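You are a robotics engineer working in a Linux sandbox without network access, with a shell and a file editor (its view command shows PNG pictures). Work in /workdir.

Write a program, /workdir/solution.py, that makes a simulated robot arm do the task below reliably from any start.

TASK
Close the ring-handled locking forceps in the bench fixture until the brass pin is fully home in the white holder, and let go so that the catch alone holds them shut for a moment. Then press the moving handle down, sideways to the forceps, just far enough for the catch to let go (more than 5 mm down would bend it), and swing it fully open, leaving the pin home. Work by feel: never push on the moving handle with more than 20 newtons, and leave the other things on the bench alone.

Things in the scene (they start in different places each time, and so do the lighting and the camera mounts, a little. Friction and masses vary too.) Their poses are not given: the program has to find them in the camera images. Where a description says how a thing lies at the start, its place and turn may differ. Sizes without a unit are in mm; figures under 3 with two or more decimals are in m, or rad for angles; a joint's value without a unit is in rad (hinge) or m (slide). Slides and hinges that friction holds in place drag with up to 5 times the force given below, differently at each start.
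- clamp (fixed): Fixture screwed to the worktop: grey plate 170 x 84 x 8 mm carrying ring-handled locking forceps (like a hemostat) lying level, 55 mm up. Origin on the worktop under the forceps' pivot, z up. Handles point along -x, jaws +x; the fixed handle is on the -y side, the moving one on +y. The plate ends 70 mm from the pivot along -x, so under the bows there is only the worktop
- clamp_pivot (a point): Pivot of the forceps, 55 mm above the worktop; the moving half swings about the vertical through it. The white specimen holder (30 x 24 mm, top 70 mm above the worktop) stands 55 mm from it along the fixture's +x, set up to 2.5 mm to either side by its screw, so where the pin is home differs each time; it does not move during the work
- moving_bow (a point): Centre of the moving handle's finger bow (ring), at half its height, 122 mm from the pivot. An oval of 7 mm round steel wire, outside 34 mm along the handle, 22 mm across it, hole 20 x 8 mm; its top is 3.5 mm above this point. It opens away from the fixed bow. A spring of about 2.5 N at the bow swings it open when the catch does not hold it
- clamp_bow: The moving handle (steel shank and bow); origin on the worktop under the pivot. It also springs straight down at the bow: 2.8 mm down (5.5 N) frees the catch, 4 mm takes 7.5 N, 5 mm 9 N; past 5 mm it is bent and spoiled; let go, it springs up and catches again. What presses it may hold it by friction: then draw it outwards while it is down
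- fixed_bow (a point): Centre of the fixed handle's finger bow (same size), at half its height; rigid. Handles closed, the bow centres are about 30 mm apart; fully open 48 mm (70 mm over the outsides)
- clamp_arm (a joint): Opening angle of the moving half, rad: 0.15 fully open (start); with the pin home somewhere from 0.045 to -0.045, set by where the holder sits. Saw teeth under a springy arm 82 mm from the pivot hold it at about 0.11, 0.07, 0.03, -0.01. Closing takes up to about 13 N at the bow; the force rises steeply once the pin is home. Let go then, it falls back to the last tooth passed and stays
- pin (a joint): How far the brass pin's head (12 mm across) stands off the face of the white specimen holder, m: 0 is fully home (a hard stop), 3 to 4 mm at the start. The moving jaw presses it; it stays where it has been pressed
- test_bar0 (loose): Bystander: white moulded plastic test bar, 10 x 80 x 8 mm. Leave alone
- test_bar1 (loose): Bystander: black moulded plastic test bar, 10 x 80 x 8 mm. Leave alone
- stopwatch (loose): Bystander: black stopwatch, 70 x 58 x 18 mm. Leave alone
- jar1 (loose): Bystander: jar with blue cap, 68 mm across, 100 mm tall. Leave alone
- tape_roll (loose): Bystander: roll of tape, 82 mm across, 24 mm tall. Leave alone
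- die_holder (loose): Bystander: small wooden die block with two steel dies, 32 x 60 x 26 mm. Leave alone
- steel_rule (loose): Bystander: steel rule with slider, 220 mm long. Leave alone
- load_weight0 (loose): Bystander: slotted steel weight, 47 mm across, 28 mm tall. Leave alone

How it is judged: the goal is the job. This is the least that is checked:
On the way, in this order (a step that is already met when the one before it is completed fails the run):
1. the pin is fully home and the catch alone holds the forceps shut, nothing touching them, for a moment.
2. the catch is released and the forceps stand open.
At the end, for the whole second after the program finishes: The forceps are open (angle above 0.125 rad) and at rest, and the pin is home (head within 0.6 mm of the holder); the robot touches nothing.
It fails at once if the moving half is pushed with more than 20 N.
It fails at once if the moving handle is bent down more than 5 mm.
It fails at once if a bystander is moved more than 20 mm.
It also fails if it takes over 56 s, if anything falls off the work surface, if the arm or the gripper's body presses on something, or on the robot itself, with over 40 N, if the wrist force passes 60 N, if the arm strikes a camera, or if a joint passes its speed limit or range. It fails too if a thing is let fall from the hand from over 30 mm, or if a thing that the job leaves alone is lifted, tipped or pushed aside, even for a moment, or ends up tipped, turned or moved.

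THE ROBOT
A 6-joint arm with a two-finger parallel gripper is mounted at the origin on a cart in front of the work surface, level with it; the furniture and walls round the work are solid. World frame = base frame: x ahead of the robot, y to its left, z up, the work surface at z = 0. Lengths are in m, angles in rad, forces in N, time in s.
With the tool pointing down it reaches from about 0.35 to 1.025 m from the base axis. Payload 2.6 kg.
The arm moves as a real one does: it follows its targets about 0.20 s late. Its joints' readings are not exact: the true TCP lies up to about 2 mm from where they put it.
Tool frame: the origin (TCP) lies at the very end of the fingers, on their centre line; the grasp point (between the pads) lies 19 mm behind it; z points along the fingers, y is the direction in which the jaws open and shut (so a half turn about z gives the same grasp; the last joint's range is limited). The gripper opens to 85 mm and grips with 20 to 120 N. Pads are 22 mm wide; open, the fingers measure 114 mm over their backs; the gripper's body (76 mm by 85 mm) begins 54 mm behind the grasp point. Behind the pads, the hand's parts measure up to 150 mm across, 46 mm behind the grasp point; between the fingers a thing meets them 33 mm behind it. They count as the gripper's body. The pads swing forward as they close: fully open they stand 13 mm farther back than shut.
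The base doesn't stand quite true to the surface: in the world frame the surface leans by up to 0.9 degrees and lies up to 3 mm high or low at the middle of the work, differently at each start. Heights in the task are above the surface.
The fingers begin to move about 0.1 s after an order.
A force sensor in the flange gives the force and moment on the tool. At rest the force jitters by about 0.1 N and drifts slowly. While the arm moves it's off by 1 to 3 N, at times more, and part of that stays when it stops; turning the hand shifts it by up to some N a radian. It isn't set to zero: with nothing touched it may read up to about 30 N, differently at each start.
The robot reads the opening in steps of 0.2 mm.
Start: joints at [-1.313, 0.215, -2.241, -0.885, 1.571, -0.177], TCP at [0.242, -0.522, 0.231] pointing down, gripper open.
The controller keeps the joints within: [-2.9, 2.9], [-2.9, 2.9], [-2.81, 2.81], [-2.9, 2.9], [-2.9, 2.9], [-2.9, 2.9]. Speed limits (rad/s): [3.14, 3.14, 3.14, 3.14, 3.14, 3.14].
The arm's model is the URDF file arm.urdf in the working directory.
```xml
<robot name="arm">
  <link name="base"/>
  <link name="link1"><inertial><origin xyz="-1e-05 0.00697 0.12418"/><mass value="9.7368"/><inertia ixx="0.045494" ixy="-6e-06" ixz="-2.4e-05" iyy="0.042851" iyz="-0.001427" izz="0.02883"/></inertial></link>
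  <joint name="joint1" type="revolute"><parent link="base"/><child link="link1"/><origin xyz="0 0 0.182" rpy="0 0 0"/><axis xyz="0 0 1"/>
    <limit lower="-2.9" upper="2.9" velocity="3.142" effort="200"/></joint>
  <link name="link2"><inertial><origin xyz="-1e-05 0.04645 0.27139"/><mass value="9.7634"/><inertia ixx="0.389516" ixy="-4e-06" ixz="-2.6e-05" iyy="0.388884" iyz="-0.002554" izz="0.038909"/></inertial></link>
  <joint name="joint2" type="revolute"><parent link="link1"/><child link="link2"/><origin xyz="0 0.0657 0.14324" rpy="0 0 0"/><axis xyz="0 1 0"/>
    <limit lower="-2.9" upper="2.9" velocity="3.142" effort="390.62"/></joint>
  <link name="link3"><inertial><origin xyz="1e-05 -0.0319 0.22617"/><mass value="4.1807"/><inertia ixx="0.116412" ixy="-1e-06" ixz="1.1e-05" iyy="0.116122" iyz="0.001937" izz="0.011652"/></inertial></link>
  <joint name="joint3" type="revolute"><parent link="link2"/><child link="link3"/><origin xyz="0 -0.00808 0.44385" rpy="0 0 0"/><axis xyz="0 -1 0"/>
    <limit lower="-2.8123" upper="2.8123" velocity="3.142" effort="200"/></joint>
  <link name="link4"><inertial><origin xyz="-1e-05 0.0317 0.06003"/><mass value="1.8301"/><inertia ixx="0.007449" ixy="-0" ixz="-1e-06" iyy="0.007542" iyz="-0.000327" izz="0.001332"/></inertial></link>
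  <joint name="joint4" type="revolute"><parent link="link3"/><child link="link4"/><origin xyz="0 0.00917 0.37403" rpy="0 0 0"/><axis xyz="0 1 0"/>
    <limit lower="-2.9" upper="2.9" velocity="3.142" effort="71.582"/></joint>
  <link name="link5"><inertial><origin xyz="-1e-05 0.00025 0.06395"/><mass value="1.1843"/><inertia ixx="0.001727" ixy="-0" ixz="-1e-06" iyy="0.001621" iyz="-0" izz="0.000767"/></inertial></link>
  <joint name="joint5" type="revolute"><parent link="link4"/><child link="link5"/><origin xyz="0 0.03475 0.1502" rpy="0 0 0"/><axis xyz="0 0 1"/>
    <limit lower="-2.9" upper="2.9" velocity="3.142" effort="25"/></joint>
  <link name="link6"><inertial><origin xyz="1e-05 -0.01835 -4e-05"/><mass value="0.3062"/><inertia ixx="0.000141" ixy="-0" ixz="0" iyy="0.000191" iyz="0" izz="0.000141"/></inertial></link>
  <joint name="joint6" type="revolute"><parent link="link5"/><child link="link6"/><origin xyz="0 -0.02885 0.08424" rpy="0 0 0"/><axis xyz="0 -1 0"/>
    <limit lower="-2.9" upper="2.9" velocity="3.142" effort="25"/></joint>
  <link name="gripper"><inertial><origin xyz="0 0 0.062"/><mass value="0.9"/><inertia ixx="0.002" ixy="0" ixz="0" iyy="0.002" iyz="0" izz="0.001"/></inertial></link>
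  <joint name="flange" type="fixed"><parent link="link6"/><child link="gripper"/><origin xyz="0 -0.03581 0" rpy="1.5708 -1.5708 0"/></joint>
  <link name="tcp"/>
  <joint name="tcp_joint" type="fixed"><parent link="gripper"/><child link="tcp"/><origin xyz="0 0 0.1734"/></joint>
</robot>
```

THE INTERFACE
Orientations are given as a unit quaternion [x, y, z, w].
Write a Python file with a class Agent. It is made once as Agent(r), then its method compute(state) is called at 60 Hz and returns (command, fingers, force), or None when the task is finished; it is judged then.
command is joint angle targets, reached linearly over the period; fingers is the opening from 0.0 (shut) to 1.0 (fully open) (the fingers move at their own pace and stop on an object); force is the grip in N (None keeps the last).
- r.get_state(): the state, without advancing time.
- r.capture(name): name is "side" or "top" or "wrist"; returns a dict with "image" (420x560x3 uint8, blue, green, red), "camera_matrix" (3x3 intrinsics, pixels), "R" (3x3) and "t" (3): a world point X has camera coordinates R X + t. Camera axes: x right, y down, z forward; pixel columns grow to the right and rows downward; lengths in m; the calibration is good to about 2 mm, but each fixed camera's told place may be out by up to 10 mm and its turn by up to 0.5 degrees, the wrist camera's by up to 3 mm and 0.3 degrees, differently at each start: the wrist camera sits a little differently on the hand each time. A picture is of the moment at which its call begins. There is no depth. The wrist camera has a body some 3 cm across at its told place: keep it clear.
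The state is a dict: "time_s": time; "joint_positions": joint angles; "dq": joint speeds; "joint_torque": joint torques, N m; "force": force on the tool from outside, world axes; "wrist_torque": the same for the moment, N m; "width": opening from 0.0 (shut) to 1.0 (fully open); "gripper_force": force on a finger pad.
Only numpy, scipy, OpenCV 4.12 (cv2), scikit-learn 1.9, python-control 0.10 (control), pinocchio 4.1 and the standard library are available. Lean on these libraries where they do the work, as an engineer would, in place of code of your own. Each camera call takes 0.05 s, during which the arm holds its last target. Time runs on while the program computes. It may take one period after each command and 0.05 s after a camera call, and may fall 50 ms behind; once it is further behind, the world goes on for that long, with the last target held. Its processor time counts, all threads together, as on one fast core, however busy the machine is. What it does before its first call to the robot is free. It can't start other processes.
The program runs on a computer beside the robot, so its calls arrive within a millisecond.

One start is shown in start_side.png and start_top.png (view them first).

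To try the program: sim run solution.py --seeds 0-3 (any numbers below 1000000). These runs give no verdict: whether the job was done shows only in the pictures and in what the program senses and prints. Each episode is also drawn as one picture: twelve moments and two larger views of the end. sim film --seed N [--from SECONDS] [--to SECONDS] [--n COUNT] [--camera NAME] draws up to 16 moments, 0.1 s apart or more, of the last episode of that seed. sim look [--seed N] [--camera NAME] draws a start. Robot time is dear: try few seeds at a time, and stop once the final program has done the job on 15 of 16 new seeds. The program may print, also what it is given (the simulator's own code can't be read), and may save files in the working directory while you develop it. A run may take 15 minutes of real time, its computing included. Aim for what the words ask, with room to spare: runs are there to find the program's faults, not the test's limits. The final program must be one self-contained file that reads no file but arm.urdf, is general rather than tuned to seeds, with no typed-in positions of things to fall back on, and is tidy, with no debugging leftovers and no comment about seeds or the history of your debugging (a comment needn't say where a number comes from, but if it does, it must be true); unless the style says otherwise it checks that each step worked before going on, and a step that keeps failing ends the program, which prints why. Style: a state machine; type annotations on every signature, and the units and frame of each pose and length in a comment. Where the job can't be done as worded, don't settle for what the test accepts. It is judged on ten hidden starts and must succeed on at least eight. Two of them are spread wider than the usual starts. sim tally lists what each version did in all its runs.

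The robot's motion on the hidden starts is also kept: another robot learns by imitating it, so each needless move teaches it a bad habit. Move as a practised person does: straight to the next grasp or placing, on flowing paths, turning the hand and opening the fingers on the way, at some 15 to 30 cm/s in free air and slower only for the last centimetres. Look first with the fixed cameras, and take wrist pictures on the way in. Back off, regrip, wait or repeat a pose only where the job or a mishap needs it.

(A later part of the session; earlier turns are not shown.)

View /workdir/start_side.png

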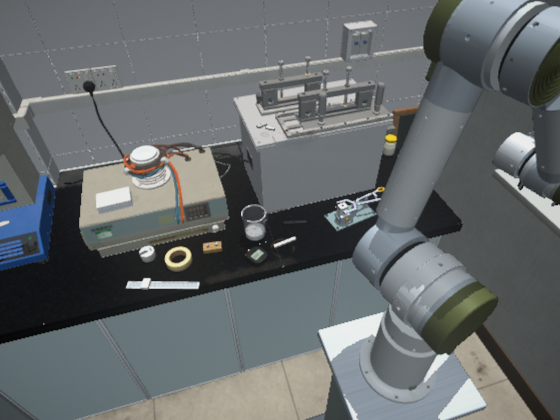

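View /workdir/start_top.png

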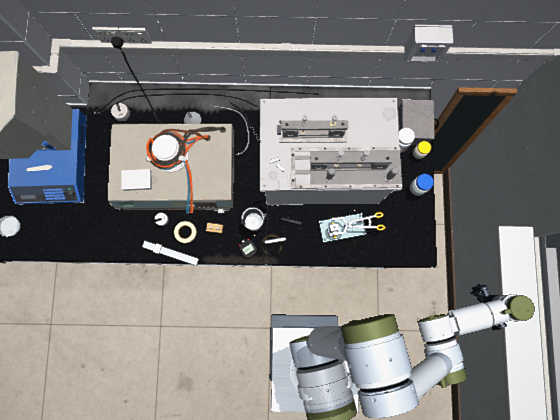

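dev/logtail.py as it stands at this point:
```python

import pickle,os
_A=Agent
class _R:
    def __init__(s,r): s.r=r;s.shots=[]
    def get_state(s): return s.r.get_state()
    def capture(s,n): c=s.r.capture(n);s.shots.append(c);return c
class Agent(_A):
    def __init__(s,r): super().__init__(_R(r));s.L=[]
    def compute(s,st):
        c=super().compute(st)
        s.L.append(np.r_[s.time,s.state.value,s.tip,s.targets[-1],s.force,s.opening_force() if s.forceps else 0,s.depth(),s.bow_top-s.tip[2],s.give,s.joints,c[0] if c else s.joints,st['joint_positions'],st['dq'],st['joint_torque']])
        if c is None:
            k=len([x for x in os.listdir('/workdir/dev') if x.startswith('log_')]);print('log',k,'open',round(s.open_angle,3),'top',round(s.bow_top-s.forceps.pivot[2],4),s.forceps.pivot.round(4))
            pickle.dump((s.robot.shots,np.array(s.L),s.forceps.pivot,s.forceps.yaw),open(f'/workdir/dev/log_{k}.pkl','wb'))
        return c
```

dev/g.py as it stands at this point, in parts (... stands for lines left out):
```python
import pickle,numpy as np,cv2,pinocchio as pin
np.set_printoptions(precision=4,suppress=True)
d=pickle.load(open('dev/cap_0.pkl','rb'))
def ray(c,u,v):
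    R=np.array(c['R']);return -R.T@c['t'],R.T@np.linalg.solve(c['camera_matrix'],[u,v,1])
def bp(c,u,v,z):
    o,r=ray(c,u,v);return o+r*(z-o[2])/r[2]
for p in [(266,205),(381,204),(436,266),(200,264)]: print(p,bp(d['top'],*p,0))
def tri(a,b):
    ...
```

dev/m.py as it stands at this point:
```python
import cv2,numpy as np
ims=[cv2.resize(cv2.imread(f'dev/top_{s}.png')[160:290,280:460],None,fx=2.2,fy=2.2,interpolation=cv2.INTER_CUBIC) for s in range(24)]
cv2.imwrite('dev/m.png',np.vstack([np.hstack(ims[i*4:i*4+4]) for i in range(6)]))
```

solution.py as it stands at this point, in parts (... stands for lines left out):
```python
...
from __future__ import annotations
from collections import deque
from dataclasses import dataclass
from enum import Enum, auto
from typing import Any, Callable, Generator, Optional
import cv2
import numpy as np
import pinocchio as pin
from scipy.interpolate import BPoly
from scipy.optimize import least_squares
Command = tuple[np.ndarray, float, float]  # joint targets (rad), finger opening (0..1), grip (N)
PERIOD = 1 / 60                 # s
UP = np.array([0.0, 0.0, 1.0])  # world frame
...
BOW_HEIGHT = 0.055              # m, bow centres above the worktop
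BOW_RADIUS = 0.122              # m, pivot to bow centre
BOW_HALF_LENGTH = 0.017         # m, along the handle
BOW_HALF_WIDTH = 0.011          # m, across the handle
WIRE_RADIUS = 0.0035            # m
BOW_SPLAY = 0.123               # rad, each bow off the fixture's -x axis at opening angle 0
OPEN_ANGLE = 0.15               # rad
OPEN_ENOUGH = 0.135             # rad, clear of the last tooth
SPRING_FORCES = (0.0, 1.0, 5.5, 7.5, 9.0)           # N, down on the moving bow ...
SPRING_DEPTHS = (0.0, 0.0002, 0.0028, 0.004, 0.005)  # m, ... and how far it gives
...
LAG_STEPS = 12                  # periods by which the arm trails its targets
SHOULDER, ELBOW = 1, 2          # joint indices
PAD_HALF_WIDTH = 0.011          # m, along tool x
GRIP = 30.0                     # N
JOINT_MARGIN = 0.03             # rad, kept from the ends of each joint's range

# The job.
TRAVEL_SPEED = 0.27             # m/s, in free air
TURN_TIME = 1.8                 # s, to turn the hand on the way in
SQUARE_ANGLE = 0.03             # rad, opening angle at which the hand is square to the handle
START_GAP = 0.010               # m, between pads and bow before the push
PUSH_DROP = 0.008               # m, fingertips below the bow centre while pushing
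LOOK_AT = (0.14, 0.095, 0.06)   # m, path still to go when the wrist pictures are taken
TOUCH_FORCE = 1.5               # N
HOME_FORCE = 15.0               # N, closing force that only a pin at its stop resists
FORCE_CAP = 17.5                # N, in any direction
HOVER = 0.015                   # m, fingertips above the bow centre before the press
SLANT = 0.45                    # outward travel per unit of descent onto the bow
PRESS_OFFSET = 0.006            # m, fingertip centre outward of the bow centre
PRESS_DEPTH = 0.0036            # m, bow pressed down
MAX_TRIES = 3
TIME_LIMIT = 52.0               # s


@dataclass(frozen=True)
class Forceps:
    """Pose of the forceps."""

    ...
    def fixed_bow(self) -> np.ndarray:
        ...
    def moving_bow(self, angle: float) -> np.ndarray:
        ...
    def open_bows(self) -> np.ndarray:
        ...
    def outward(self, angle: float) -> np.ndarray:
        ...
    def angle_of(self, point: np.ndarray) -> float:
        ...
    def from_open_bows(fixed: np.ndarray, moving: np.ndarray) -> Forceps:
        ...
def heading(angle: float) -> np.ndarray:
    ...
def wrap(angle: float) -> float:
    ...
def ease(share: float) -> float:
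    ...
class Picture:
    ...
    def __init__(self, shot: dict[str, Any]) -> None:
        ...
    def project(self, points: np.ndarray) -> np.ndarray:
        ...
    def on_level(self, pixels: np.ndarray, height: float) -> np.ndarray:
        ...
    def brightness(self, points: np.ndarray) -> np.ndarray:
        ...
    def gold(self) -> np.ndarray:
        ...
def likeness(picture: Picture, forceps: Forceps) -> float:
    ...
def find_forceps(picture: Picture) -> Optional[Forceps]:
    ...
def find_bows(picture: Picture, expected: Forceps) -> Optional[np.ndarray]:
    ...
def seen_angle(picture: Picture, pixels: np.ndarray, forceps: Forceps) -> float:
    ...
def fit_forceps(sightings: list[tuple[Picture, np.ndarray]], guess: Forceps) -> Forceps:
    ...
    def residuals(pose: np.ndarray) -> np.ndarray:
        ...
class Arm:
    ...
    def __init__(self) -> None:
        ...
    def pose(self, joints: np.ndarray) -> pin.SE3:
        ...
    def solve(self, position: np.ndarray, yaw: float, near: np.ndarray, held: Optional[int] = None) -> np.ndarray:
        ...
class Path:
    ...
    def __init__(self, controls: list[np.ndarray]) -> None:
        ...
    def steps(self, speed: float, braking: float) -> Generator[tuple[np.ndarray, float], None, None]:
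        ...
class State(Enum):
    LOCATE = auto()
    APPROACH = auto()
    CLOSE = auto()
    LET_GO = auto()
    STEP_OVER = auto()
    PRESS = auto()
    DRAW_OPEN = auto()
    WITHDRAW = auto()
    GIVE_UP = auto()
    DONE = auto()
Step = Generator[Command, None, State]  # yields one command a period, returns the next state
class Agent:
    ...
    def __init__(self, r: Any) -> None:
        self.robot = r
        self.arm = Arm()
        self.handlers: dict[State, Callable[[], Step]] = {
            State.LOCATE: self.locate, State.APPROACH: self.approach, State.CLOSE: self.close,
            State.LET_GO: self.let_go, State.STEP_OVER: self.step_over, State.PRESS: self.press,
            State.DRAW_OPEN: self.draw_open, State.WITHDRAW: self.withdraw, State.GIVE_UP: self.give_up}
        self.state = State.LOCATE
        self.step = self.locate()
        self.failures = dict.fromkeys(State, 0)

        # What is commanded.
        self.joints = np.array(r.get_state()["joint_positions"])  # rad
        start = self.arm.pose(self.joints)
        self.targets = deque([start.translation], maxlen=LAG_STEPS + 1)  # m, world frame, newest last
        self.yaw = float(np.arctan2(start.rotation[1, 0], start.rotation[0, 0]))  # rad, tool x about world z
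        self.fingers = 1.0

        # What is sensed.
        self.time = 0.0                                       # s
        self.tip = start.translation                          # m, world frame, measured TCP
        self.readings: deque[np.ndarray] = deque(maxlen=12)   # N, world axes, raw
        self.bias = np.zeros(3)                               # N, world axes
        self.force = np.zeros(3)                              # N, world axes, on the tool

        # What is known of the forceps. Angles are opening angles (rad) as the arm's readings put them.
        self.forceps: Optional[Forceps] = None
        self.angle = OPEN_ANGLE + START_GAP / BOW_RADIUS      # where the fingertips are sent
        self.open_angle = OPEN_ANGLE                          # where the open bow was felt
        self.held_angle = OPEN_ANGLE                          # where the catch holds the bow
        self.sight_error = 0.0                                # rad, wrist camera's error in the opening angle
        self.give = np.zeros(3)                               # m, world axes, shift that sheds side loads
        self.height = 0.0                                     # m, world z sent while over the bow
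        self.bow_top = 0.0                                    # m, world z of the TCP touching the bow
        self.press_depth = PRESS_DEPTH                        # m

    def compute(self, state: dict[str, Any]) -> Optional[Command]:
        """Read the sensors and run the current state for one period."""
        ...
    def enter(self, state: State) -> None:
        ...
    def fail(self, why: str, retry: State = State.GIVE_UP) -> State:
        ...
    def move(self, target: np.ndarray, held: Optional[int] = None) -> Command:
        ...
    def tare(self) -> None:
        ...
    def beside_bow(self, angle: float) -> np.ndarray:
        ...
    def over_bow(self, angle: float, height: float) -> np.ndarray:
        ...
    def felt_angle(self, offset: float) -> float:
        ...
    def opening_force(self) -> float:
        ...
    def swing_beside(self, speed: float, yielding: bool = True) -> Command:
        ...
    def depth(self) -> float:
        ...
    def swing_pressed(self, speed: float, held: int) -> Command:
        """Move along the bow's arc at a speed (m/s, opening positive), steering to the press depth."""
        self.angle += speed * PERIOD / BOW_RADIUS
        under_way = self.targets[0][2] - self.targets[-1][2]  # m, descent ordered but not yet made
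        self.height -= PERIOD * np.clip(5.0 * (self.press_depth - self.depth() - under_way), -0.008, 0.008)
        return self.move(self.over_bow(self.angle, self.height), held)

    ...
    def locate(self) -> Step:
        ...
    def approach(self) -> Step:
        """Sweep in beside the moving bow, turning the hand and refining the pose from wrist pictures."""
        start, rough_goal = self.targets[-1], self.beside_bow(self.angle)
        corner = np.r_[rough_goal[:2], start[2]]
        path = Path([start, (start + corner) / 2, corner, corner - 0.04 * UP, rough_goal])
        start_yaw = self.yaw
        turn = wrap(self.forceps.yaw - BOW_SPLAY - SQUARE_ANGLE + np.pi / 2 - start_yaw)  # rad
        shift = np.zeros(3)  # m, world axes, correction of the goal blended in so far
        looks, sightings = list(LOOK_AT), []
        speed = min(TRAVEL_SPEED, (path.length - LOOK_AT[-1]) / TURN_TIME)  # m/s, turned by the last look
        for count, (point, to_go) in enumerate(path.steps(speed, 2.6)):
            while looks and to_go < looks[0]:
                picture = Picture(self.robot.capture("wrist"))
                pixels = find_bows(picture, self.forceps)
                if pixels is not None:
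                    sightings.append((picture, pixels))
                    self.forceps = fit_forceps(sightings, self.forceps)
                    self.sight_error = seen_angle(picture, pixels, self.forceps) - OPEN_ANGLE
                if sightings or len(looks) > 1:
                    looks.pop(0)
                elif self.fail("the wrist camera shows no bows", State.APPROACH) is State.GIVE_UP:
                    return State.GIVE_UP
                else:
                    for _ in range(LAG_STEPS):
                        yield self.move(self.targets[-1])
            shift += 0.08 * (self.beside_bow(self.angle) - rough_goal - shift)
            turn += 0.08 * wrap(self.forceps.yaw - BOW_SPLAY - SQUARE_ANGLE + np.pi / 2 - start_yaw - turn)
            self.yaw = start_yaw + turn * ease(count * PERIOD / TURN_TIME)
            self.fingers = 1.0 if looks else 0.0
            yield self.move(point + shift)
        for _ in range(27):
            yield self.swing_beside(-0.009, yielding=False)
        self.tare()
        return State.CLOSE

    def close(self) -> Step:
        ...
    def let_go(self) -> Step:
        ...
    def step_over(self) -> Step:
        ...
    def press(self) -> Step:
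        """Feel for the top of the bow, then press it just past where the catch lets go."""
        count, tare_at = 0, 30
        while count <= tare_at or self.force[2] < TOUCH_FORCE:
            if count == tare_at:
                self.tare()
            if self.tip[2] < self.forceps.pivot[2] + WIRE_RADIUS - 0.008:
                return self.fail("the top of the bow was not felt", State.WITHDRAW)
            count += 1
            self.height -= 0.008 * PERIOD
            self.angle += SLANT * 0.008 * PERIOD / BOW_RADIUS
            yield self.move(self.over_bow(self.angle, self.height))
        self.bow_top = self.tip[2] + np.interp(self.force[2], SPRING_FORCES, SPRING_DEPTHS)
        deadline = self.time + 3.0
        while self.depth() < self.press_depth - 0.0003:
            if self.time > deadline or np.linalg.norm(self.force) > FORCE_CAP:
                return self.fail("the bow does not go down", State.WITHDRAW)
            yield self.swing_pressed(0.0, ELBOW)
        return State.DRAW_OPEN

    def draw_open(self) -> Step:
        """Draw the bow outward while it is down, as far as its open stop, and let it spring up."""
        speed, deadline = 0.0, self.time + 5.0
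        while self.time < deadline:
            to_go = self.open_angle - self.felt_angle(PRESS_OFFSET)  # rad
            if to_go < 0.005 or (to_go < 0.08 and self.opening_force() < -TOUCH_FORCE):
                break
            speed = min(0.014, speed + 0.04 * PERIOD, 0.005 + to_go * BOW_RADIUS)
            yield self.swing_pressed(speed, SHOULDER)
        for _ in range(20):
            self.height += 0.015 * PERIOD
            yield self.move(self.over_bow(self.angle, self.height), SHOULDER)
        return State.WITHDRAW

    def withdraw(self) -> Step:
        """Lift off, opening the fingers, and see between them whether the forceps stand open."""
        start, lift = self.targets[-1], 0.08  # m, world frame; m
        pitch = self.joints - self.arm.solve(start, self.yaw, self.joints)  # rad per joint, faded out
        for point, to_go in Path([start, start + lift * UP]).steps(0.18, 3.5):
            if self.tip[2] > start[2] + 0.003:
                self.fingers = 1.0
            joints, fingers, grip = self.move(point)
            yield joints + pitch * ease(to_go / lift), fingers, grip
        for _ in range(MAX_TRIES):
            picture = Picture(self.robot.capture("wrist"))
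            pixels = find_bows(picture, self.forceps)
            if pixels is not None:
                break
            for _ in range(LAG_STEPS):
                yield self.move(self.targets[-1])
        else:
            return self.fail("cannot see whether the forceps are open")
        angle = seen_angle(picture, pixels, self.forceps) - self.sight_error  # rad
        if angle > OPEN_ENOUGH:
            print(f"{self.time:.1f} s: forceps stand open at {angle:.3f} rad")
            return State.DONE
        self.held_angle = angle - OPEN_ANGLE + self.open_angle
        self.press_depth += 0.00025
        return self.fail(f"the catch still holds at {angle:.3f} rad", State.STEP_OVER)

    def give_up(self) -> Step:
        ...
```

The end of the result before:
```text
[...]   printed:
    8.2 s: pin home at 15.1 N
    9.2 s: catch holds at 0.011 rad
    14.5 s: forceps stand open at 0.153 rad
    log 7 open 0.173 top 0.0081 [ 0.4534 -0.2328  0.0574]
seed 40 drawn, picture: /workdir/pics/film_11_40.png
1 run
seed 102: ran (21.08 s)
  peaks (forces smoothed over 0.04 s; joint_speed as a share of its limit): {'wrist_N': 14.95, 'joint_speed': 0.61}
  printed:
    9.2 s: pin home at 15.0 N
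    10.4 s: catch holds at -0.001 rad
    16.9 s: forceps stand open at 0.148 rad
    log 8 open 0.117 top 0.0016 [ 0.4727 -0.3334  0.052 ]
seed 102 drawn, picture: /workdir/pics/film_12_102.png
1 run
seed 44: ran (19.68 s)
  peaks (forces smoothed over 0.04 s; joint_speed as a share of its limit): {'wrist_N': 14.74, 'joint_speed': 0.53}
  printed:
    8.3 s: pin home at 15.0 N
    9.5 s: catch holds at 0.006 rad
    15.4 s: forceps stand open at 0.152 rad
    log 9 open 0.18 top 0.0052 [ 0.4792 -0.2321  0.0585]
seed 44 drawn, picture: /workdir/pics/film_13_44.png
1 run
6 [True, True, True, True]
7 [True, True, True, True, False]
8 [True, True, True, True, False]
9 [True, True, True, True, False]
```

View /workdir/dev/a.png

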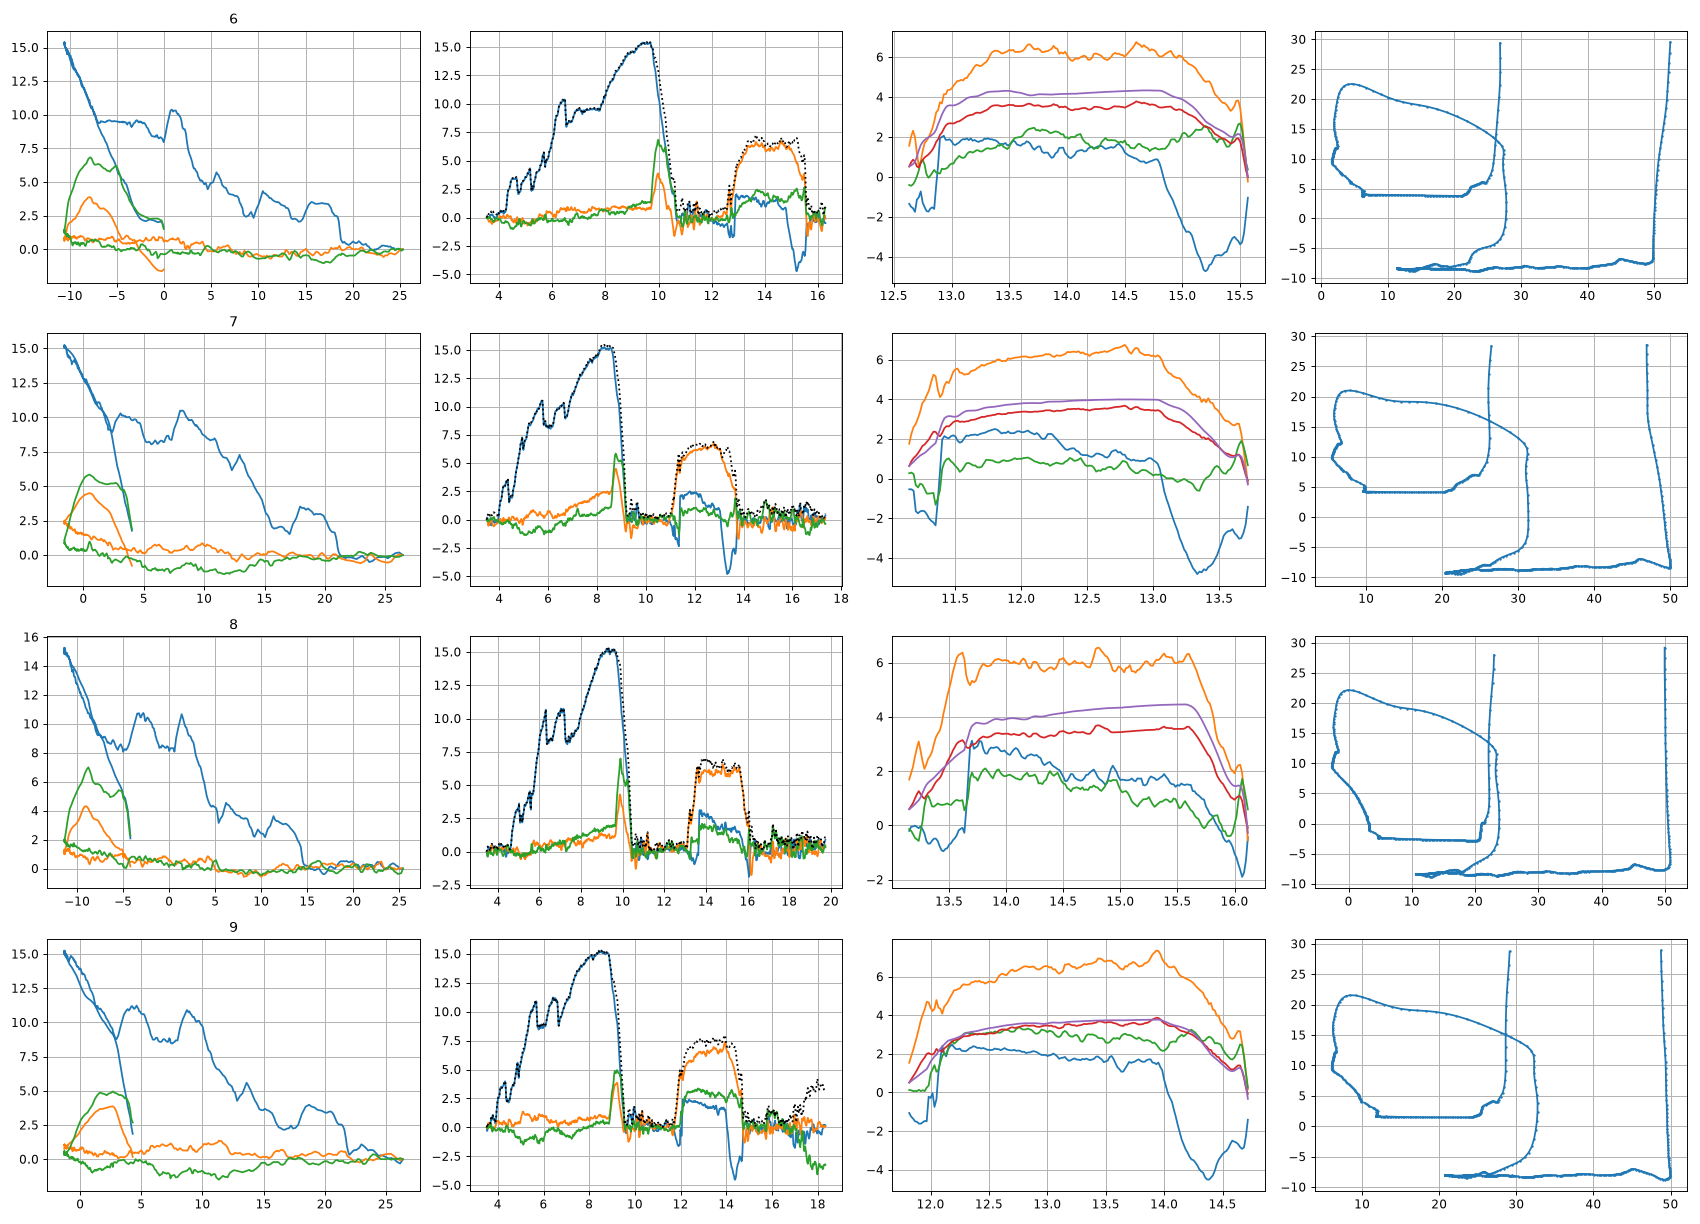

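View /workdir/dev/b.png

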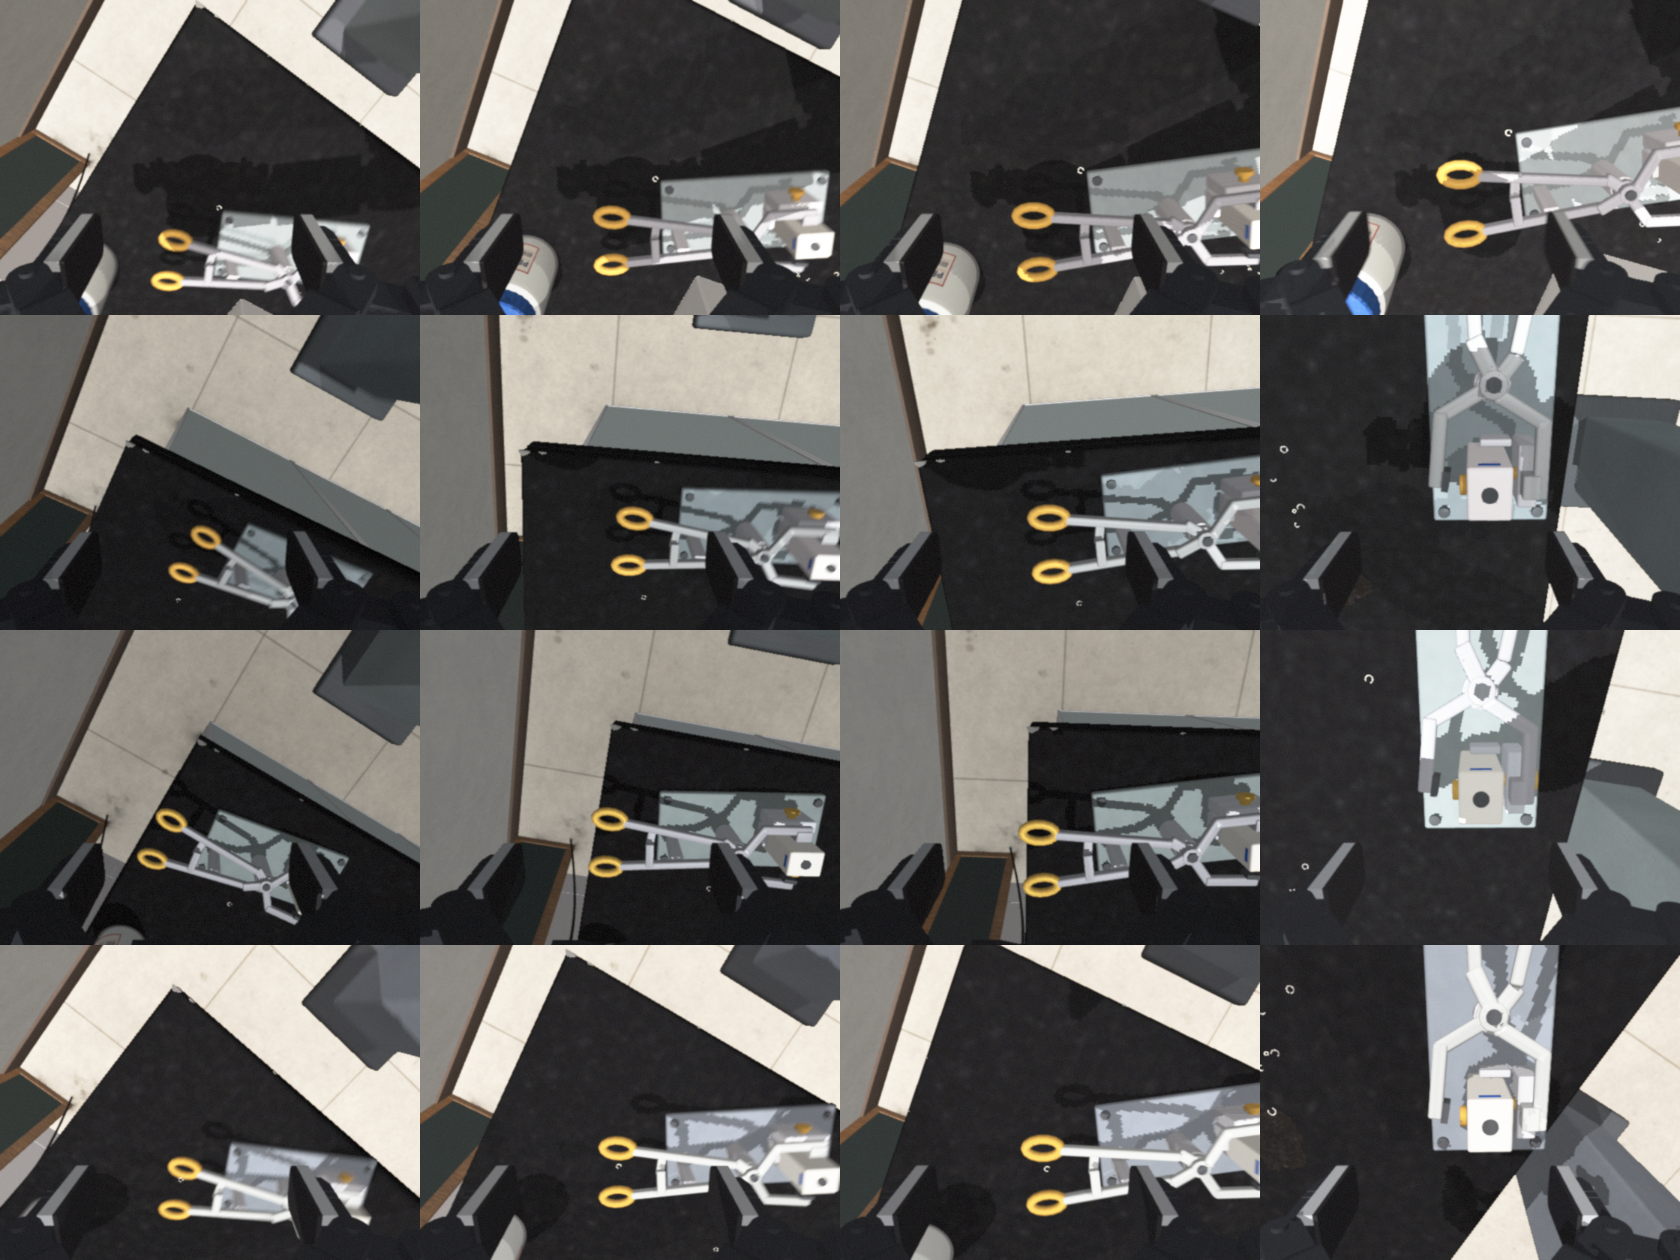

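```bash
cd /workdir; python3 - <<'E'
s=open('solution.py').read()
def rep(a,b):
    global s
    assert s.count(a)==1,(s.count(a),a);s=s.replace(a,b)
rep("START_GAP = 0.010","START_GAP = 0.012");rep("HOVER = 0.015","HOVER = 0.017");rep("+= 0.00025","+= 0.0002")
rep("""0.003:
                self.fingers = 1.0""","""0.003:
                self.fingers = PEEK_OPENING""")
rep("MAX_TRIES = 3\n","PEEK_OPENING = 0.7              # finger opening that shows both bows to the wrist camera\nMAX_TRIES = 3\n")
rep("        for _ in range(27):\n","        for _ in range(27):  # creep on while the force reading settles\n")
rep("        count, tare_at = 0, 30\n","        count, tare_at, speed = 0, 30, 0.008  # periods, periods, m/s\n")
rep("self.height -= 0.008 * PERIOD","self.height -= speed * PERIOD");rep("SLANT * 0.008 *","SLANT * speed *")
rep("""        for _ in range(20):
            self.height += 0.015 * PERIOD
""","""        for _ in range(20):
            self.height += 0.00025  # m a period
""")
open('solution.py','w').write(s)
import pickle,sys;sys.path.insert(0,'.')
from solution import *
I=[]
for k in (7,8,9):
    sh,L,pv,yaw=pickle.load(open(f'dev/log_{k}.pkl','rb'));I.append(cv2.resize(sh[-1]['image'][170:270,230:330],None,fx=5,fy=5,interpolation=cv2.INTER_CUBIC))
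cv2.imwrite('dev/b.png',np.hstack(I))
d=pickle.load(open('dev/cap_0.pkl','rb'));R=[]
for s in range(104):
    c=dict(d['top']);c['image']=cv2.imread(f'dev/top_{s}.png');P=Picture(c);f=find_forceps(P);m=cv2.inRange(P.hsv,(100,130,90),(125,255,255));m[:,:350]=0;m[:140]=0
    v,u=np.nonzero(m);j=P.on_level(np.array([[np.median(u),np.median(v)]]),.1)[0];e=j-f.moving_bow(0);n=f.outward(.03);a,b=abs(e@n),abs(e@np.cross(UP,n))
    R.append((round(np.hypot(max(a-.019,0),max(b-.075,0))-.034,3),s))
print(sorted(R)[:5])
E
(cat solution.py dev/logtail.py; cat <<'E'
_C=Agent
class Agent(_C):
    def step_over(s):
        s.press_depth=PRESS_DEPTH+0.0002 if s.failures[State.WITHDRAW] else 0.001
        return (yield from super().step_over())
    def press(s):
        if not s.failures[State.WITHDRAW]: return State.WITHDRAW
        return (yield from super().press())
E
) > dev/run.py; sim run dev/run.py --seeds 21
```

View /workdir/dev/b.png

```text
[(np.float64(0.003), 60), (np.float64(0.018), 43), (np.float64(0.026), 97), (np.float64(0.028), 36), (np.float64(0.033), 99)]
seed 21: ran (18.85 s)
  peaks (forces smoothed over 0.04 s; joint_speed as a share of its limit): {'wrist_N': 15.15, 'joint_speed': 0.63}
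  printed:
    8.4 s: pin home at 15.1 N
    9.5 s: catch holds at 0.004 rad
    11.3 s: WITHDRAW failed: the catch still holds at 0.011 rad
    17.5 s: forceps stand open at 0.151 rad
    log 10 open 0.156 top 0.0074 [ 0.5018 -0.0592  0.0575]
seed 21 drawn, picture: /workdir/pics/film_14_21.png
1 run
```

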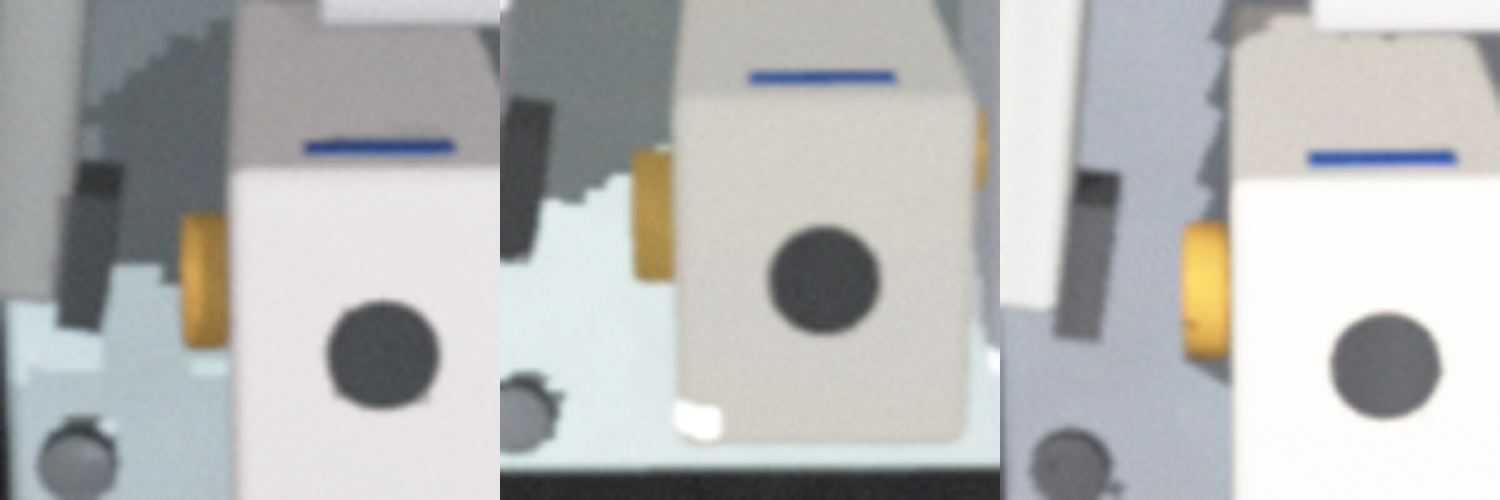

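```bash
cd /workdir; python3 - <<'E'
s=open('solution.py').read()
def rep(a,b):
    global s
    assert s.count(a)==1,(s.count(a),a);s=s.replace(a,b)
rep("""        self.press_depth = PRESS_DEPTH                        # m
""","""        self.press_depth = PRESS_DEPTH                        # m
        self.deepest = 0.0                                    # m, most the bow has been pressed down
        self.hardest = 0.0                                    # N, most it has been pressed down with
""")
rep("""        under_way = self""","""        self.deepest, self.hardest = max(self.deepest, self.depth()), max(self.hardest, self.force[2])
        under_way = self""")
rep("""            yield self.swing_pressed(speed, SHOULDER)
""","""            yield self.swing_pressed(speed, SHOULDER)
        print(f"{self.time:.1f} s: bow drawn out, at most {1000 * self.deepest:.1f} mm and {self.hardest:.1f} N down")
""")
open('solution.py','w').write(s)
E
sed -n '1,66p;235,600p' solution.py; sim run solution.py --seeds 60; sim run solution.py --seeds 5000-5003
```

```text
"""Close the locking forceps by feel, let the catch hold them, then release and open them.

The shut fingertips push the moving bow sideways until the pin is home, let go, step on top
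of the bow, press it down off the catch and draw it open.

Under contact a joint that reverses sticks for some milliradians, which is millimetres at the
fingertips. So the press is laid out to keep shoulder, elbow and wrist turning one way: the hand
comes down slanting outward, presses with the elbow held, and draws and lifts with the shoulder
held, pitching a little instead.

Units are m, rad, N and s. Points are in the world (base) frame unless a comment says otherwise.
"""
from __future__ import annotations

from collections import deque
from dataclasses import dataclass
from enum import Enum, auto
from typing import Any, Callable, Generator, Optional

import cv2
import numpy as np
import pinocchio as pin
from scipy.interpolate import BPoly
from scipy.optimize import least_squares

Command = tuple[np.ndarray, float, float]  # joint targets (rad), finger opening (0..1), grip (N)

PERIOD = 1 / 60                 # s
UP = np.array([0.0, 0.0, 1.0])  # world frame

# The forceps.
BOW_HEIGHT = 0.055              # m, bow centres above the worktop
BOW_RADIUS = 0.122              # m, pivot to bow centre
BOW_HALF_LENGTH = 0.017         # m, along the handle
BOW_HALF_WIDTH = 0.011          # m, across the handle
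WIRE_RADIUS = 0.0035            # m
BOW_SPLAY = 0.123               # rad, each bow off the fixture's -x axis at opening angle 0
OPEN_ANGLE = 0.15               # rad
OPEN_ENOUGH = 0.135             # rad, clear of the last tooth
SPRING_FORCES = (0.0, 1.0, 5.5, 7.5, 9.0)           # N, down on the moving bow ...
SPRING_DEPTHS = (0.0, 0.0002, 0.0028, 0.004, 0.005)  # m, ... and how far it gives

# The robot.
LAG_STEPS = 12                  # periods by which the arm trails its targets
SHOULDER, ELBOW = 1, 2          # joint indices
PAD_HALF_WIDTH = 0.011          # m, along tool x
GRIP = 30.0                     # N
JOINT_MARGIN = 0.03             # rad, kept from the ends of each joint's range

# The job.
TRAVEL_SPEED = 0.27             # m/s, in free air
TURN_TIME = 1.8                 # s, to turn the hand on the way in
SQUARE_ANGLE = 0.03             # rad, opening angle at which the hand is square to the handle
START_GAP = 0.012               # m, between pads and bow before the push
PUSH_DROP = 0.008               # m, fingertips below the bow centre while pushing
LOOK_AT = (0.14, 0.095, 0.06)   # m, path still to go when the wrist pictures are taken
TOUCH_FORCE = 1.5               # N
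HOME_FORCE = 15.0               # N, closing force that only a pin at its stop resists
FORCE_CAP = 17.5                # N, in any direction
HOVER = 0.017                   # m, fingertips above the bow centre before the press
SLANT = 0.45                    # outward travel per unit of descent onto the bow
PRESS_OFFSET = 0.006            # m, fingertip centre outward of the bow centre
PRESS_DEPTH = 0.0036            # m, bow pressed down
PEEK_OPENING = 0.7              # finger opening that shows both bows to the wrist camera
MAX_TRIES = 3
TIME_LIMIT = 52.0               # s

    def solve(self, position: np.ndarray, yaw: float, near: np.ndarray, held: Optional[int] = None) -> np.ndarray:
        """Joint angles (rad) with the tool down at a position (m, world frame), its x axis at a yaw (rad).

        If the index of a joint is given as held, that joint stays as in near and the tool pitches instead.
        """
        rotation = np.column_stack([heading(yaw), heading(yaw - np.pi / 2), -UP])
        joints = near.copy()
        for _ in range(30):
            pose = self.pose(joints)
            error = np.r_[position - pose.translation, pin.log3(rotation @ pose.rotation.T)]
            jacobian = pin.computeFrameJacobian(self.model, self.data, joints, self.frame, pin.LOCAL_WORLD_ALIGNED)
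            if held is not None:
                jacobian[:3, held] = 0.0  # this column now stands for the free pitch about the TCP
            change = np.linalg.solve(jacobian, error)
            if held is not None:
                change[held] = 0.0
            joints += np.clip(change, -0.3, 0.3)
            if np.linalg.norm(change) < 1e-6:
                break
        return np.clip(joints, self.model.lowerPositionLimit + JOINT_MARGIN,
                       self.model.upperPositionLimit - JOINT_MARGIN)


class Path:
    """Bezier curve through free air, addressed by the distance still to go."""

    def __init__(self, controls: list[np.ndarray]) -> None:
        """Controls are the curve's control points (m, world frame)."""
        self.curve = BPoly(np.array(controls)[:, None, :], [0.0, 1.0])
        self.shares = np.linspace(0.0, 1.0, 200)
        chords = np.linalg.norm(np.diff(self.curve(self.shares), axis=0), axis=1)
        self.distances = np.r_[0.0, np.cumsum(chords)]  # m, from the start
        self.length = float(self.distances[-1])         # m

    def steps(self, speed: float, braking: float) -> Generator[tuple[np.ndarray, float], None, None]:
        """Point (m, world frame) and distance to go (m) each period, for a top speed (m/s) and braking rate (1/s)."""
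        done, now = 0.0, 0.0  # m, m/s
        while done < self.length:
            now = min(speed, now + 0.7 * PERIOD, 0.015 + braking * (self.length - done))
            done = min(self.length, done + now * PERIOD)
            yield self.curve(np.interp(done, self.distances, self.shares)), self.length - done


# ---------------------------------------------------------------- state machine

class State(Enum):
    LOCATE = auto()
    APPROACH = auto()
    CLOSE = auto()
    LET_GO = auto()
    STEP_OVER = auto()
    PRESS = auto()
    DRAW_OPEN = auto()
    WITHDRAW = auto()
    GIVE_UP = auto()
    DONE = auto()


Step = Generator[Command, None, State]  # yields one command a period, returns the next state


class Agent:
    """Runs the job as a state machine; each state is a generator of commands."""

    def __init__(self, r: Any) -> None:
        self.robot = r
        self.arm = Arm()
        self.handlers: dict[State, Callable[[], Step]] = {
            State.LOCATE: self.locate, State.APPROACH: self.approach, State.CLOSE: self.close,
            State.LET_GO: self.let_go, State.STEP_OVER: self.step_over, State.PRESS: self.press,
            State.DRAW_OPEN: self.draw_open, State.WITHDRAW: self.withdraw, State.GIVE_UP: self.give_up}
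        self.state = State.LOCATE
        self.step = self.locate()
        self.failures = dict.fromkeys(State, 0)

        # What is commanded.
        self.joints = np.array(r.get_state()["joint_positions"])  # rad
        start = self.arm.pose(self.joints)
        self.targets = deque([start.translation], maxlen=LAG_STEPS + 1)  # m, world frame, newest last
        self.yaw = float(np.arctan2(start.rotation[1, 0], start.rotation[0, 0]))  # rad, tool x about world z
        self.fingers = 1.0

        # What is sensed.
        self.time = 0.0                                       # s
        self.tip = start.translation                          # m, world frame, measured TCP
        self.readings: deque[np.ndarray] = deque(maxlen=12)   # N, world axes, raw
        self.bias = np.zeros(3)                               # N, world axes
        self.force = np.zeros(3)                              # N, world axes, on the tool

        # What is known of the forceps. Angles are opening angles (rad) as the arm's readings put them.
        self.forceps: Optional[Forceps] = None
        self.angle = OPEN_ANGLE + START_GAP / BOW_RADIUS      # where the fingertips are sent
        self.open_angle = OPEN_ANGLE                          # where the open bow was felt
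        self.held_angle = OPEN_ANGLE                          # where the catch holds the bow
        self.sight_error = 0.0                                # rad, wrist camera's error in the opening angle
        self.give = np.zeros(3)                               # m, world axes, shift that sheds side loads
        self.height = 0.0                                     # m, world z sent while over the bow
        self.bow_top = 0.0                                    # m, world z of the TCP touching the bow
        self.press_depth = PRESS_DEPTH                        # m
        self.deepest = 0.0                                    # m, most the bow has been pressed down
        self.hardest = 0.0                                    # N, most it has been pressed down with

    def compute(self, state: dict[str, Any]) -> Optional[Command]:
        """Read the sensors and run the current state for one period."""
        self.time = state["time_s"]
        self.tip = self.arm.pose(np.asarray(state["joint_positions"])).translation
        self.readings.append(np.asarray(state["force"]))
        self.force = np.mean(list(self.readings)[-3:], axis=0) - self.bias
        if self.time > TIME_LIMIT and self.state not in (State.WITHDRAW, State.GIVE_UP, State.DONE):
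            self.enter(self.fail("out of time"))
        while self.state is not State.DONE:
            try:
                return next(self.step)
            except StopIteration as finished:
                self.enter(finished.value)
        return None

    def enter(self, state: State) -> None:
        """Switch to a state."""
        self.state = state
        if state is not State.DONE:
            self.step = self.handlers[state]()

    def fail(self, why: str, retry: State = State.GIVE_UP) -> State:
        """Report a failed step and choose the next state; one that keeps failing ends the job."""
        self.failures[self.state] += 1
        print(f"{self.time:.1f} s: {self.state.name} failed: {why}")
        return retry if self.failures[self.state] < MAX_TRIES else State.GIVE_UP

    # ------------------------------------------------------------ motion and feel

    def move(self, target: np.ndarray, held: Optional[int] = None) -> Command:
        """Command that sends the TCP to a target (m, world frame), with one joint held if given."""
        self.targets.append(target)
        self.joints = self.arm.solve(target, self.yaw, self.joints, held)
        return self.joints, self.fingers, GRIP

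    def tare(self) -> None:
        """Take the recent force readings as those of an untouched tool."""
        self.bias = np.mean(self.readings, axis=0)
        self.force = np.zeros(3)

    def beside_bow(self, angle: float) -> np.ndarray:
        """TCP (m, world frame) with the pads' edges against the bow's outside at an opening angle (rad)."""
        return (self.forceps.moving_bow(angle) + BOW_HALF_WIDTH * self.forceps.outward(angle)
                + PAD_HALF_WIDTH * self.forceps.outward(SQUARE_ANGLE) - PUSH_DROP * UP)

    def over_bow(self, angle: float, height: float) -> np.ndarray:
        """TCP (m, world frame) at world z = height (m) over the bow at an opening angle (rad)."""
        point = self.forceps.moving_bow(angle) + PRESS_OFFSET * self.forceps.outward(angle)
        return np.r_[point[:2], height]

    def felt_angle(self, offset: float) -> float:
        """Opening angle (rad) of a bow whose centre lies an offset (m) inward of the measured TCP."""
        return self.forceps.angle_of(self.tip - offset * heading(self.yaw))

    def opening_force(self) -> float:
        """Force (N) with which the bow pushes the tool in the opening direction."""
        return float(self.force @ self.forceps.outward(self.angle))

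    def swing_beside(self, speed: float, yielding: bool = True) -> Command:
        """Move along the bow's arc at a speed (m/s, opening positive), giving way to side loads."""
        self.angle += speed * PERIOD / BOW_RADIUS
        if yielding:
            side_load = self.force - self.opening_force() * self.forceps.outward(self.angle)
            self.give = np.clip(self.give + 0.0004 * side_load * PERIOD, -0.004, 0.004)
        return self.move(self.beside_bow(self.angle) + self.give)

    def depth(self) -> float:
        """How far the bow is down (m): the arm's travel, corrected within bounds by the spring's force."""
        by_travel = self.bow_top - self.tip[2]
        by_force = np.interp(self.force[2], SPRING_FORCES, SPRING_DEPTHS)
        return float(by_travel + np.clip(0.7 * (by_force - by_travel), -0.0009, 0.0009))

    def swing_pressed(self, speed: float, held: int) -> Command:
        """Move along the bow's arc at a speed (m/s, opening positive), steering to the press depth."""
        self.angle += speed * PERIOD / BOW_RADIUS
        self.deepest, self.hardest = max(self.deepest, self.depth()), max(self.hardest, self.force[2])
        under_way = self.targets[0][2] - self.targets[-1][2]  # m, descent ordered but not yet made
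        self.height -= PERIOD * np.clip(5.0 * (self.press_depth - self.depth() - under_way), -0.008, 0.008)
        return self.move(self.over_bow(self.angle, self.height), held)

    # ------------------------------------------------------------ states

    def locate(self) -> Step:
        """Find the forceps roughly with the fixed cameras."""
        for camera in ("top", "side"):
            self.forceps = find_forceps(Picture(self.robot.capture(camera)))
            if self.forceps is not None:
                return State.APPROACH
        yield self.joints, self.fingers, GRIP
        return self.fail("the fixed cameras show no forceps", State.LOCATE)

    def approach(self) -> Step:
        """Sweep in beside the moving bow, turning the hand and refining the pose from wrist pictures."""
        start, rough_goal = self.targets[-1], self.beside_bow(self.angle)
        corner = np.r_[rough_goal[:2], start[2]]
        path = Path([start, (start + corner) / 2, corner, corner - 0.04 * UP, rough_goal])
        start_yaw = self.yaw
        turn = wrap(self.forceps.yaw - BOW_SPLAY - SQUARE_ANGLE + np.pi / 2 - start_yaw)  # rad
        shift = np.zeros(3)  # m, world axes, correction of the goal blended in so far
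        looks, sightings = list(LOOK_AT), []
        speed = min(TRAVEL_SPEED, (path.length - LOOK_AT[-1]) / TURN_TIME)  # m/s, turned by the last look
        for count, (point, to_go) in enumerate(path.steps(speed, 2.6)):
            while looks and to_go < looks[0]:
                picture = Picture(self.robot.capture("wrist"))
                pixels = find_bows(picture, self.forceps)
                if pixels is not None:
                    sightings.append((picture, pixels))
                    self.forceps = fit_forceps(sightings, self.forceps)
                    self.sight_error = seen_angle(picture, pixels, self.forceps) - OPEN_ANGLE
                if sightings or len(looks) > 1:
                    looks.pop(0)
                elif self.fail("the wrist camera shows no bows", State.APPROACH) is State.GIVE_UP:
                    return State.GIVE_UP
                else:
                    for _ in range(LAG_STEPS):
                        yield self.move(self.targets[-1])
            shift += 0.08 * (self.beside_bow(self.angle) - rough_goal - shift)
            turn += 0.08 * wrap(self.forceps.yaw - BOW_SPLAY - SQUARE_ANGLE + np.pi / 2 - start_yaw - turn)
            self.yaw = start_yaw + turn * ease(count * PERIOD / TURN_TIME)
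            self.fingers = 1.0 if looks else 0.0
            yield self.move(point + shift)
        for _ in range(27):  # creep on while the force reading settles
            yield self.swing_beside(-0.009, yielding=False)
        self.tare()
        return State.CLOSE

    def close(self) -> Step:
        """Push the bow shut, ever slower as the force grows, until the pin's stop is felt."""
        touched = False
        while self.opening_force() < HOME_FORCE and np.linalg.norm(self.force) < FORCE_CAP:
            felt = self.felt_angle(BOW_HALF_WIDTH + PAD_HALF_WIDTH)
            if not touched and self.opening_force() > TOUCH_FORCE:
                touched = True
                if not self.failures[State.LET_GO]:
                    self.open_angle = felt
            if felt < (-0.17 if touched else 0.03):
                return self.fail("the pin's stop was not felt" if touched else "the bow was not felt")
            yield self.swing_beside(-np.clip(0.0007 * (FORCE_CAP - self.opening_force()), 0.002, 0.010))
        if self.opening_force() < HOME_FORCE - 1.0:
            return self.fail("the fingers jam before the pin is home")
        print(f"{self.time:.1f} s: pin home at {self.opening_force():.1f} N")
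        return State.LET_GO

    def let_go(self) -> Step:
        """Ease off until the bow stops following the fingers: the catch has it."""
        speed = 0.0  # m/s
        while self.opening_force() > TOUCH_FORCE and self.angle < OPEN_ANGLE + START_GAP / BOW_RADIUS:
            speed = min(0.015, speed + 0.1 * PERIOD)
            self.give[2] += 0.2 * speed * PERIOD  # offsets the sag as the shoulder reverses
            yield self.swing_beside(speed)
        self.held_angle = self.felt_angle(BOW_HALF_WIDTH + PAD_HALF_WIDTH)
        if self.held_angle > self.open_angle - 0.05:
            return self.fail("the catch did not hold", State.CLOSE)
        print(f"{self.time:.1f} s: catch holds at {self.held_angle - self.open_angle + OPEN_ANGLE:.3f} rad")
        return State.STEP_OVER

    def step_over(self) -> Step:
        """Arc clear of the bow to above it; meanwhile the catch alone holds the forceps."""
        self.fingers = 0.0
        self.angle = self.held_angle - SLANT * (HOVER - WIRE_RADIUS) / BOW_RADIUS
        self.height = self.forceps.pivot[2] + HOVER
        start, goal = self.targets[-1], self.over_bow(self.angle, self.height)
        controls = [start, goal + 0.008 * UP, goal]
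        if start[2] < goal[2]:
            clear = start + 0.006 * self.forceps.outward(self.angle)
            controls[1:1] = [clear, np.r_[clear[:2], goal[2]], np.r_[start[:2], goal[2] + 0.010]]
        for point, _ in Path(controls).steps(0.10, 5.0):
            yield self.move(point)
        return State.PRESS

    def press(self) -> Step:
        """Feel for the top of the bow, then press it just past where the catch lets go."""
        count, tare_at, speed = 0, 30, 0.008  # periods, periods, m/s
        while count <= tare_at or self.force[2] < TOUCH_FORCE:
            if count == tare_at:
                self.tare()
            if self.tip[2] < self.forceps.pivot[2] + WIRE_RADIUS - 0.008:
                return self.fail("the top of the bow was not felt", State.WITHDRAW)
            count += 1
            self.height -= speed * PERIOD
            self.angle += SLANT * speed * PERIOD / BOW_RADIUS
            yield self.move(self.over_bow(self.angle, self.height))
        self.bow_top = self.tip[2] + np.interp(self.force[2], SPRING_FORCES, SPRING_DEPTHS)
        deadline = self.time + 3.0
        while self.depth() < self.press_depth - 0.0003:
            if self.time > deadline or np.linalg.norm(self.force) > FORCE_CAP:
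                return self.fail("the bow does not go down", State.WITHDRAW)
            yield self.swing_pressed(0.0, ELBOW)
        return State.DRAW_OPEN

    def draw_open(self) -> Step:
        """Draw the bow outward while it is down, as far as its open stop, and let it spring up."""
        speed, deadline = 0.0, self.time + 5.0
        while self.time < deadline:
            to_go = self.open_angle - self.felt_angle(PRESS_OFFSET)  # rad
            if to_go < 0.005 or (to_go < 0.08 and self.opening_force() < -TOUCH_FORCE):
                break
            speed = min(0.014, speed + 0.04 * PERIOD, 0.005 + to_go * BOW_RADIUS)
            yield self.swing_pressed(speed, SHOULDER)
        print(f"{self.time:.1f} s: bow drawn out, at most {1000 * self.deepest:.1f} mm and {self.hardest:.1f} N down")
        for _ in range(20):
            self.height += 0.00025  # m a period
            yield self.move(self.over_bow(self.angle, self.height), SHOULDER)
        return State.WITHDRAW

    def withdraw(self) -> Step:
        """Lift off, opening the fingers, and see between them whether the forceps stand open."""
        start, lift = self.targets[-1], 0.08  # m, world frame; m
        pitch = self.joints - self.arm.solve(start, self.yaw, self.joints)  # rad per joint, faded out
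        for point, to_go in Path([start, start + lift * UP]).steps(0.18, 3.5):
            if self.tip[2] > start[2] + 0.003:
                self.fingers = PEEK_OPENING
            joints, fingers, grip = self.move(point)
            yield joints + pitch * ease(to_go / lift), fingers, grip
        for _ in range(MAX_TRIES):
            picture = Picture(self.robot.capture("wrist"))
            pixels = find_bows(picture, self.forceps)
            if pixels is not None:
                break
            for _ in range(LAG_STEPS):
                yield self.move(self.targets[-1])
        else:
            return self.fail("cannot see whether the forceps are open")
        angle = seen_angle(picture, pixels, self.forceps) - self.sight_error  # rad
        if angle > OPEN_ENOUGH:
            print(f"{self.time:.1f} s: forceps stand open at {angle:.3f} rad")
            return State.DONE
        self.held_angle = angle - OPEN_ANGLE + self.open_angle
        self.press_depth += 0.0002
        return self.fail(f"the catch still holds at {angle:.3f} rad", State.STEP_OVER)

    def give_up(self) -> Step:
        """Take any load off the forceps, lift clear and stop."""
        print("Stopping: the job is not confirmed done.")
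        start = self.targets[-1]
        if start[2] < BOW_HEIGHT + 0.03:
            clear = start + 0.02 * heading(self.yaw)
            for point, _ in Path([start, clear, clear, clear + 0.06 * UP]).steps(0.08, 5.0):
                yield self.move(point)
        return State.DONE
seed 60: ran (18.48 s)
  peaks (forces smoothed over 0.04 s; joint_speed as a share of its limit): {'wrist_N': 14.48, 'joint_speed': 0.54}
  printed:
    9.3 s: pin home at 15.1 N
    10.6 s: catch holds at -0.003 rad
    15.8 s: bow drawn out, at most 3.7 mm and 6.5 N down
    17.1 s: forceps stand open at 0.153 rad
seed 60 drawn, picture: /workdir/pics/film_15_60.png
1 run
seed 5000: ran (18.97 s)
  peaks (forces smoothed over 0.04 s; joint_speed as a share of its limit): {'wrist_N': 15.3, 'joint_speed': 0.64}
  printed:
    9.1 s: pin home at 15.0 N
    10.3 s: catch holds at -0.004 rad
    15.6 s: bow drawn out, at most 3.6 mm and 6.5 N down
    17.7 s: WITHDRAW failed: cannot see whether the forceps are open
    Stopping: the job is not confirmed done.
seed 5001: ran (18.58 s)
  peaks (forces smoothed over 0.04 s; joint_speed as a share of its limit): {'wrist_N': 15.06, 'joint_speed': 0.6}
  printed:
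    9.2 s: pin home at 15.0 N
    10.4 s: catch holds at -0.000 rad
    15.9 s: bow drawn out, at most 3.6 mm and 6.6 N down
    17.2 s: forceps stand open at 0.149 rad
seed 5002: ran (18.48 s)
  peaks (forces smoothed over 0.04 s; joint_speed as a share of its limit): {'wrist_N': 14.74, 'joint_speed': 0.69}
  printed:
    9.4 s: pin home at 15.0 N
    10.7 s: catch holds at -0.002 rad
    15.8 s: bow drawn out, at most 3.7 mm and 6.8 N down
    17.1 s: forceps stand open at 0.150 rad
seed 5003: ran (3.93 s)
  peaks (forces smoothed over 0.04 s; joint_speed as a share of its limit): {'wrist_N': 1.64, 'joint_speed': 0.63}
  printed:
    2.1 s: APPROACH failed: the wrist camera shows no bows
    2.3 s: APPROACH failed: the wrist camera shows no bows
    2.6 s: APPROACH failed: the wrist camera shows no bows
    Stopping: the job is not confirmed done.
seed 5000 drawn, picture: /workdir/pics/film_19_5000.png
seed 5001 drawn, picture: /workdir/pics/film_19_5001.png
seed 5002 drawn, picture: /workdir/pics/film_19_5002.png
seed 5003 drawn, picture: /workdir/pics/film_19_5003.png
4 run
```

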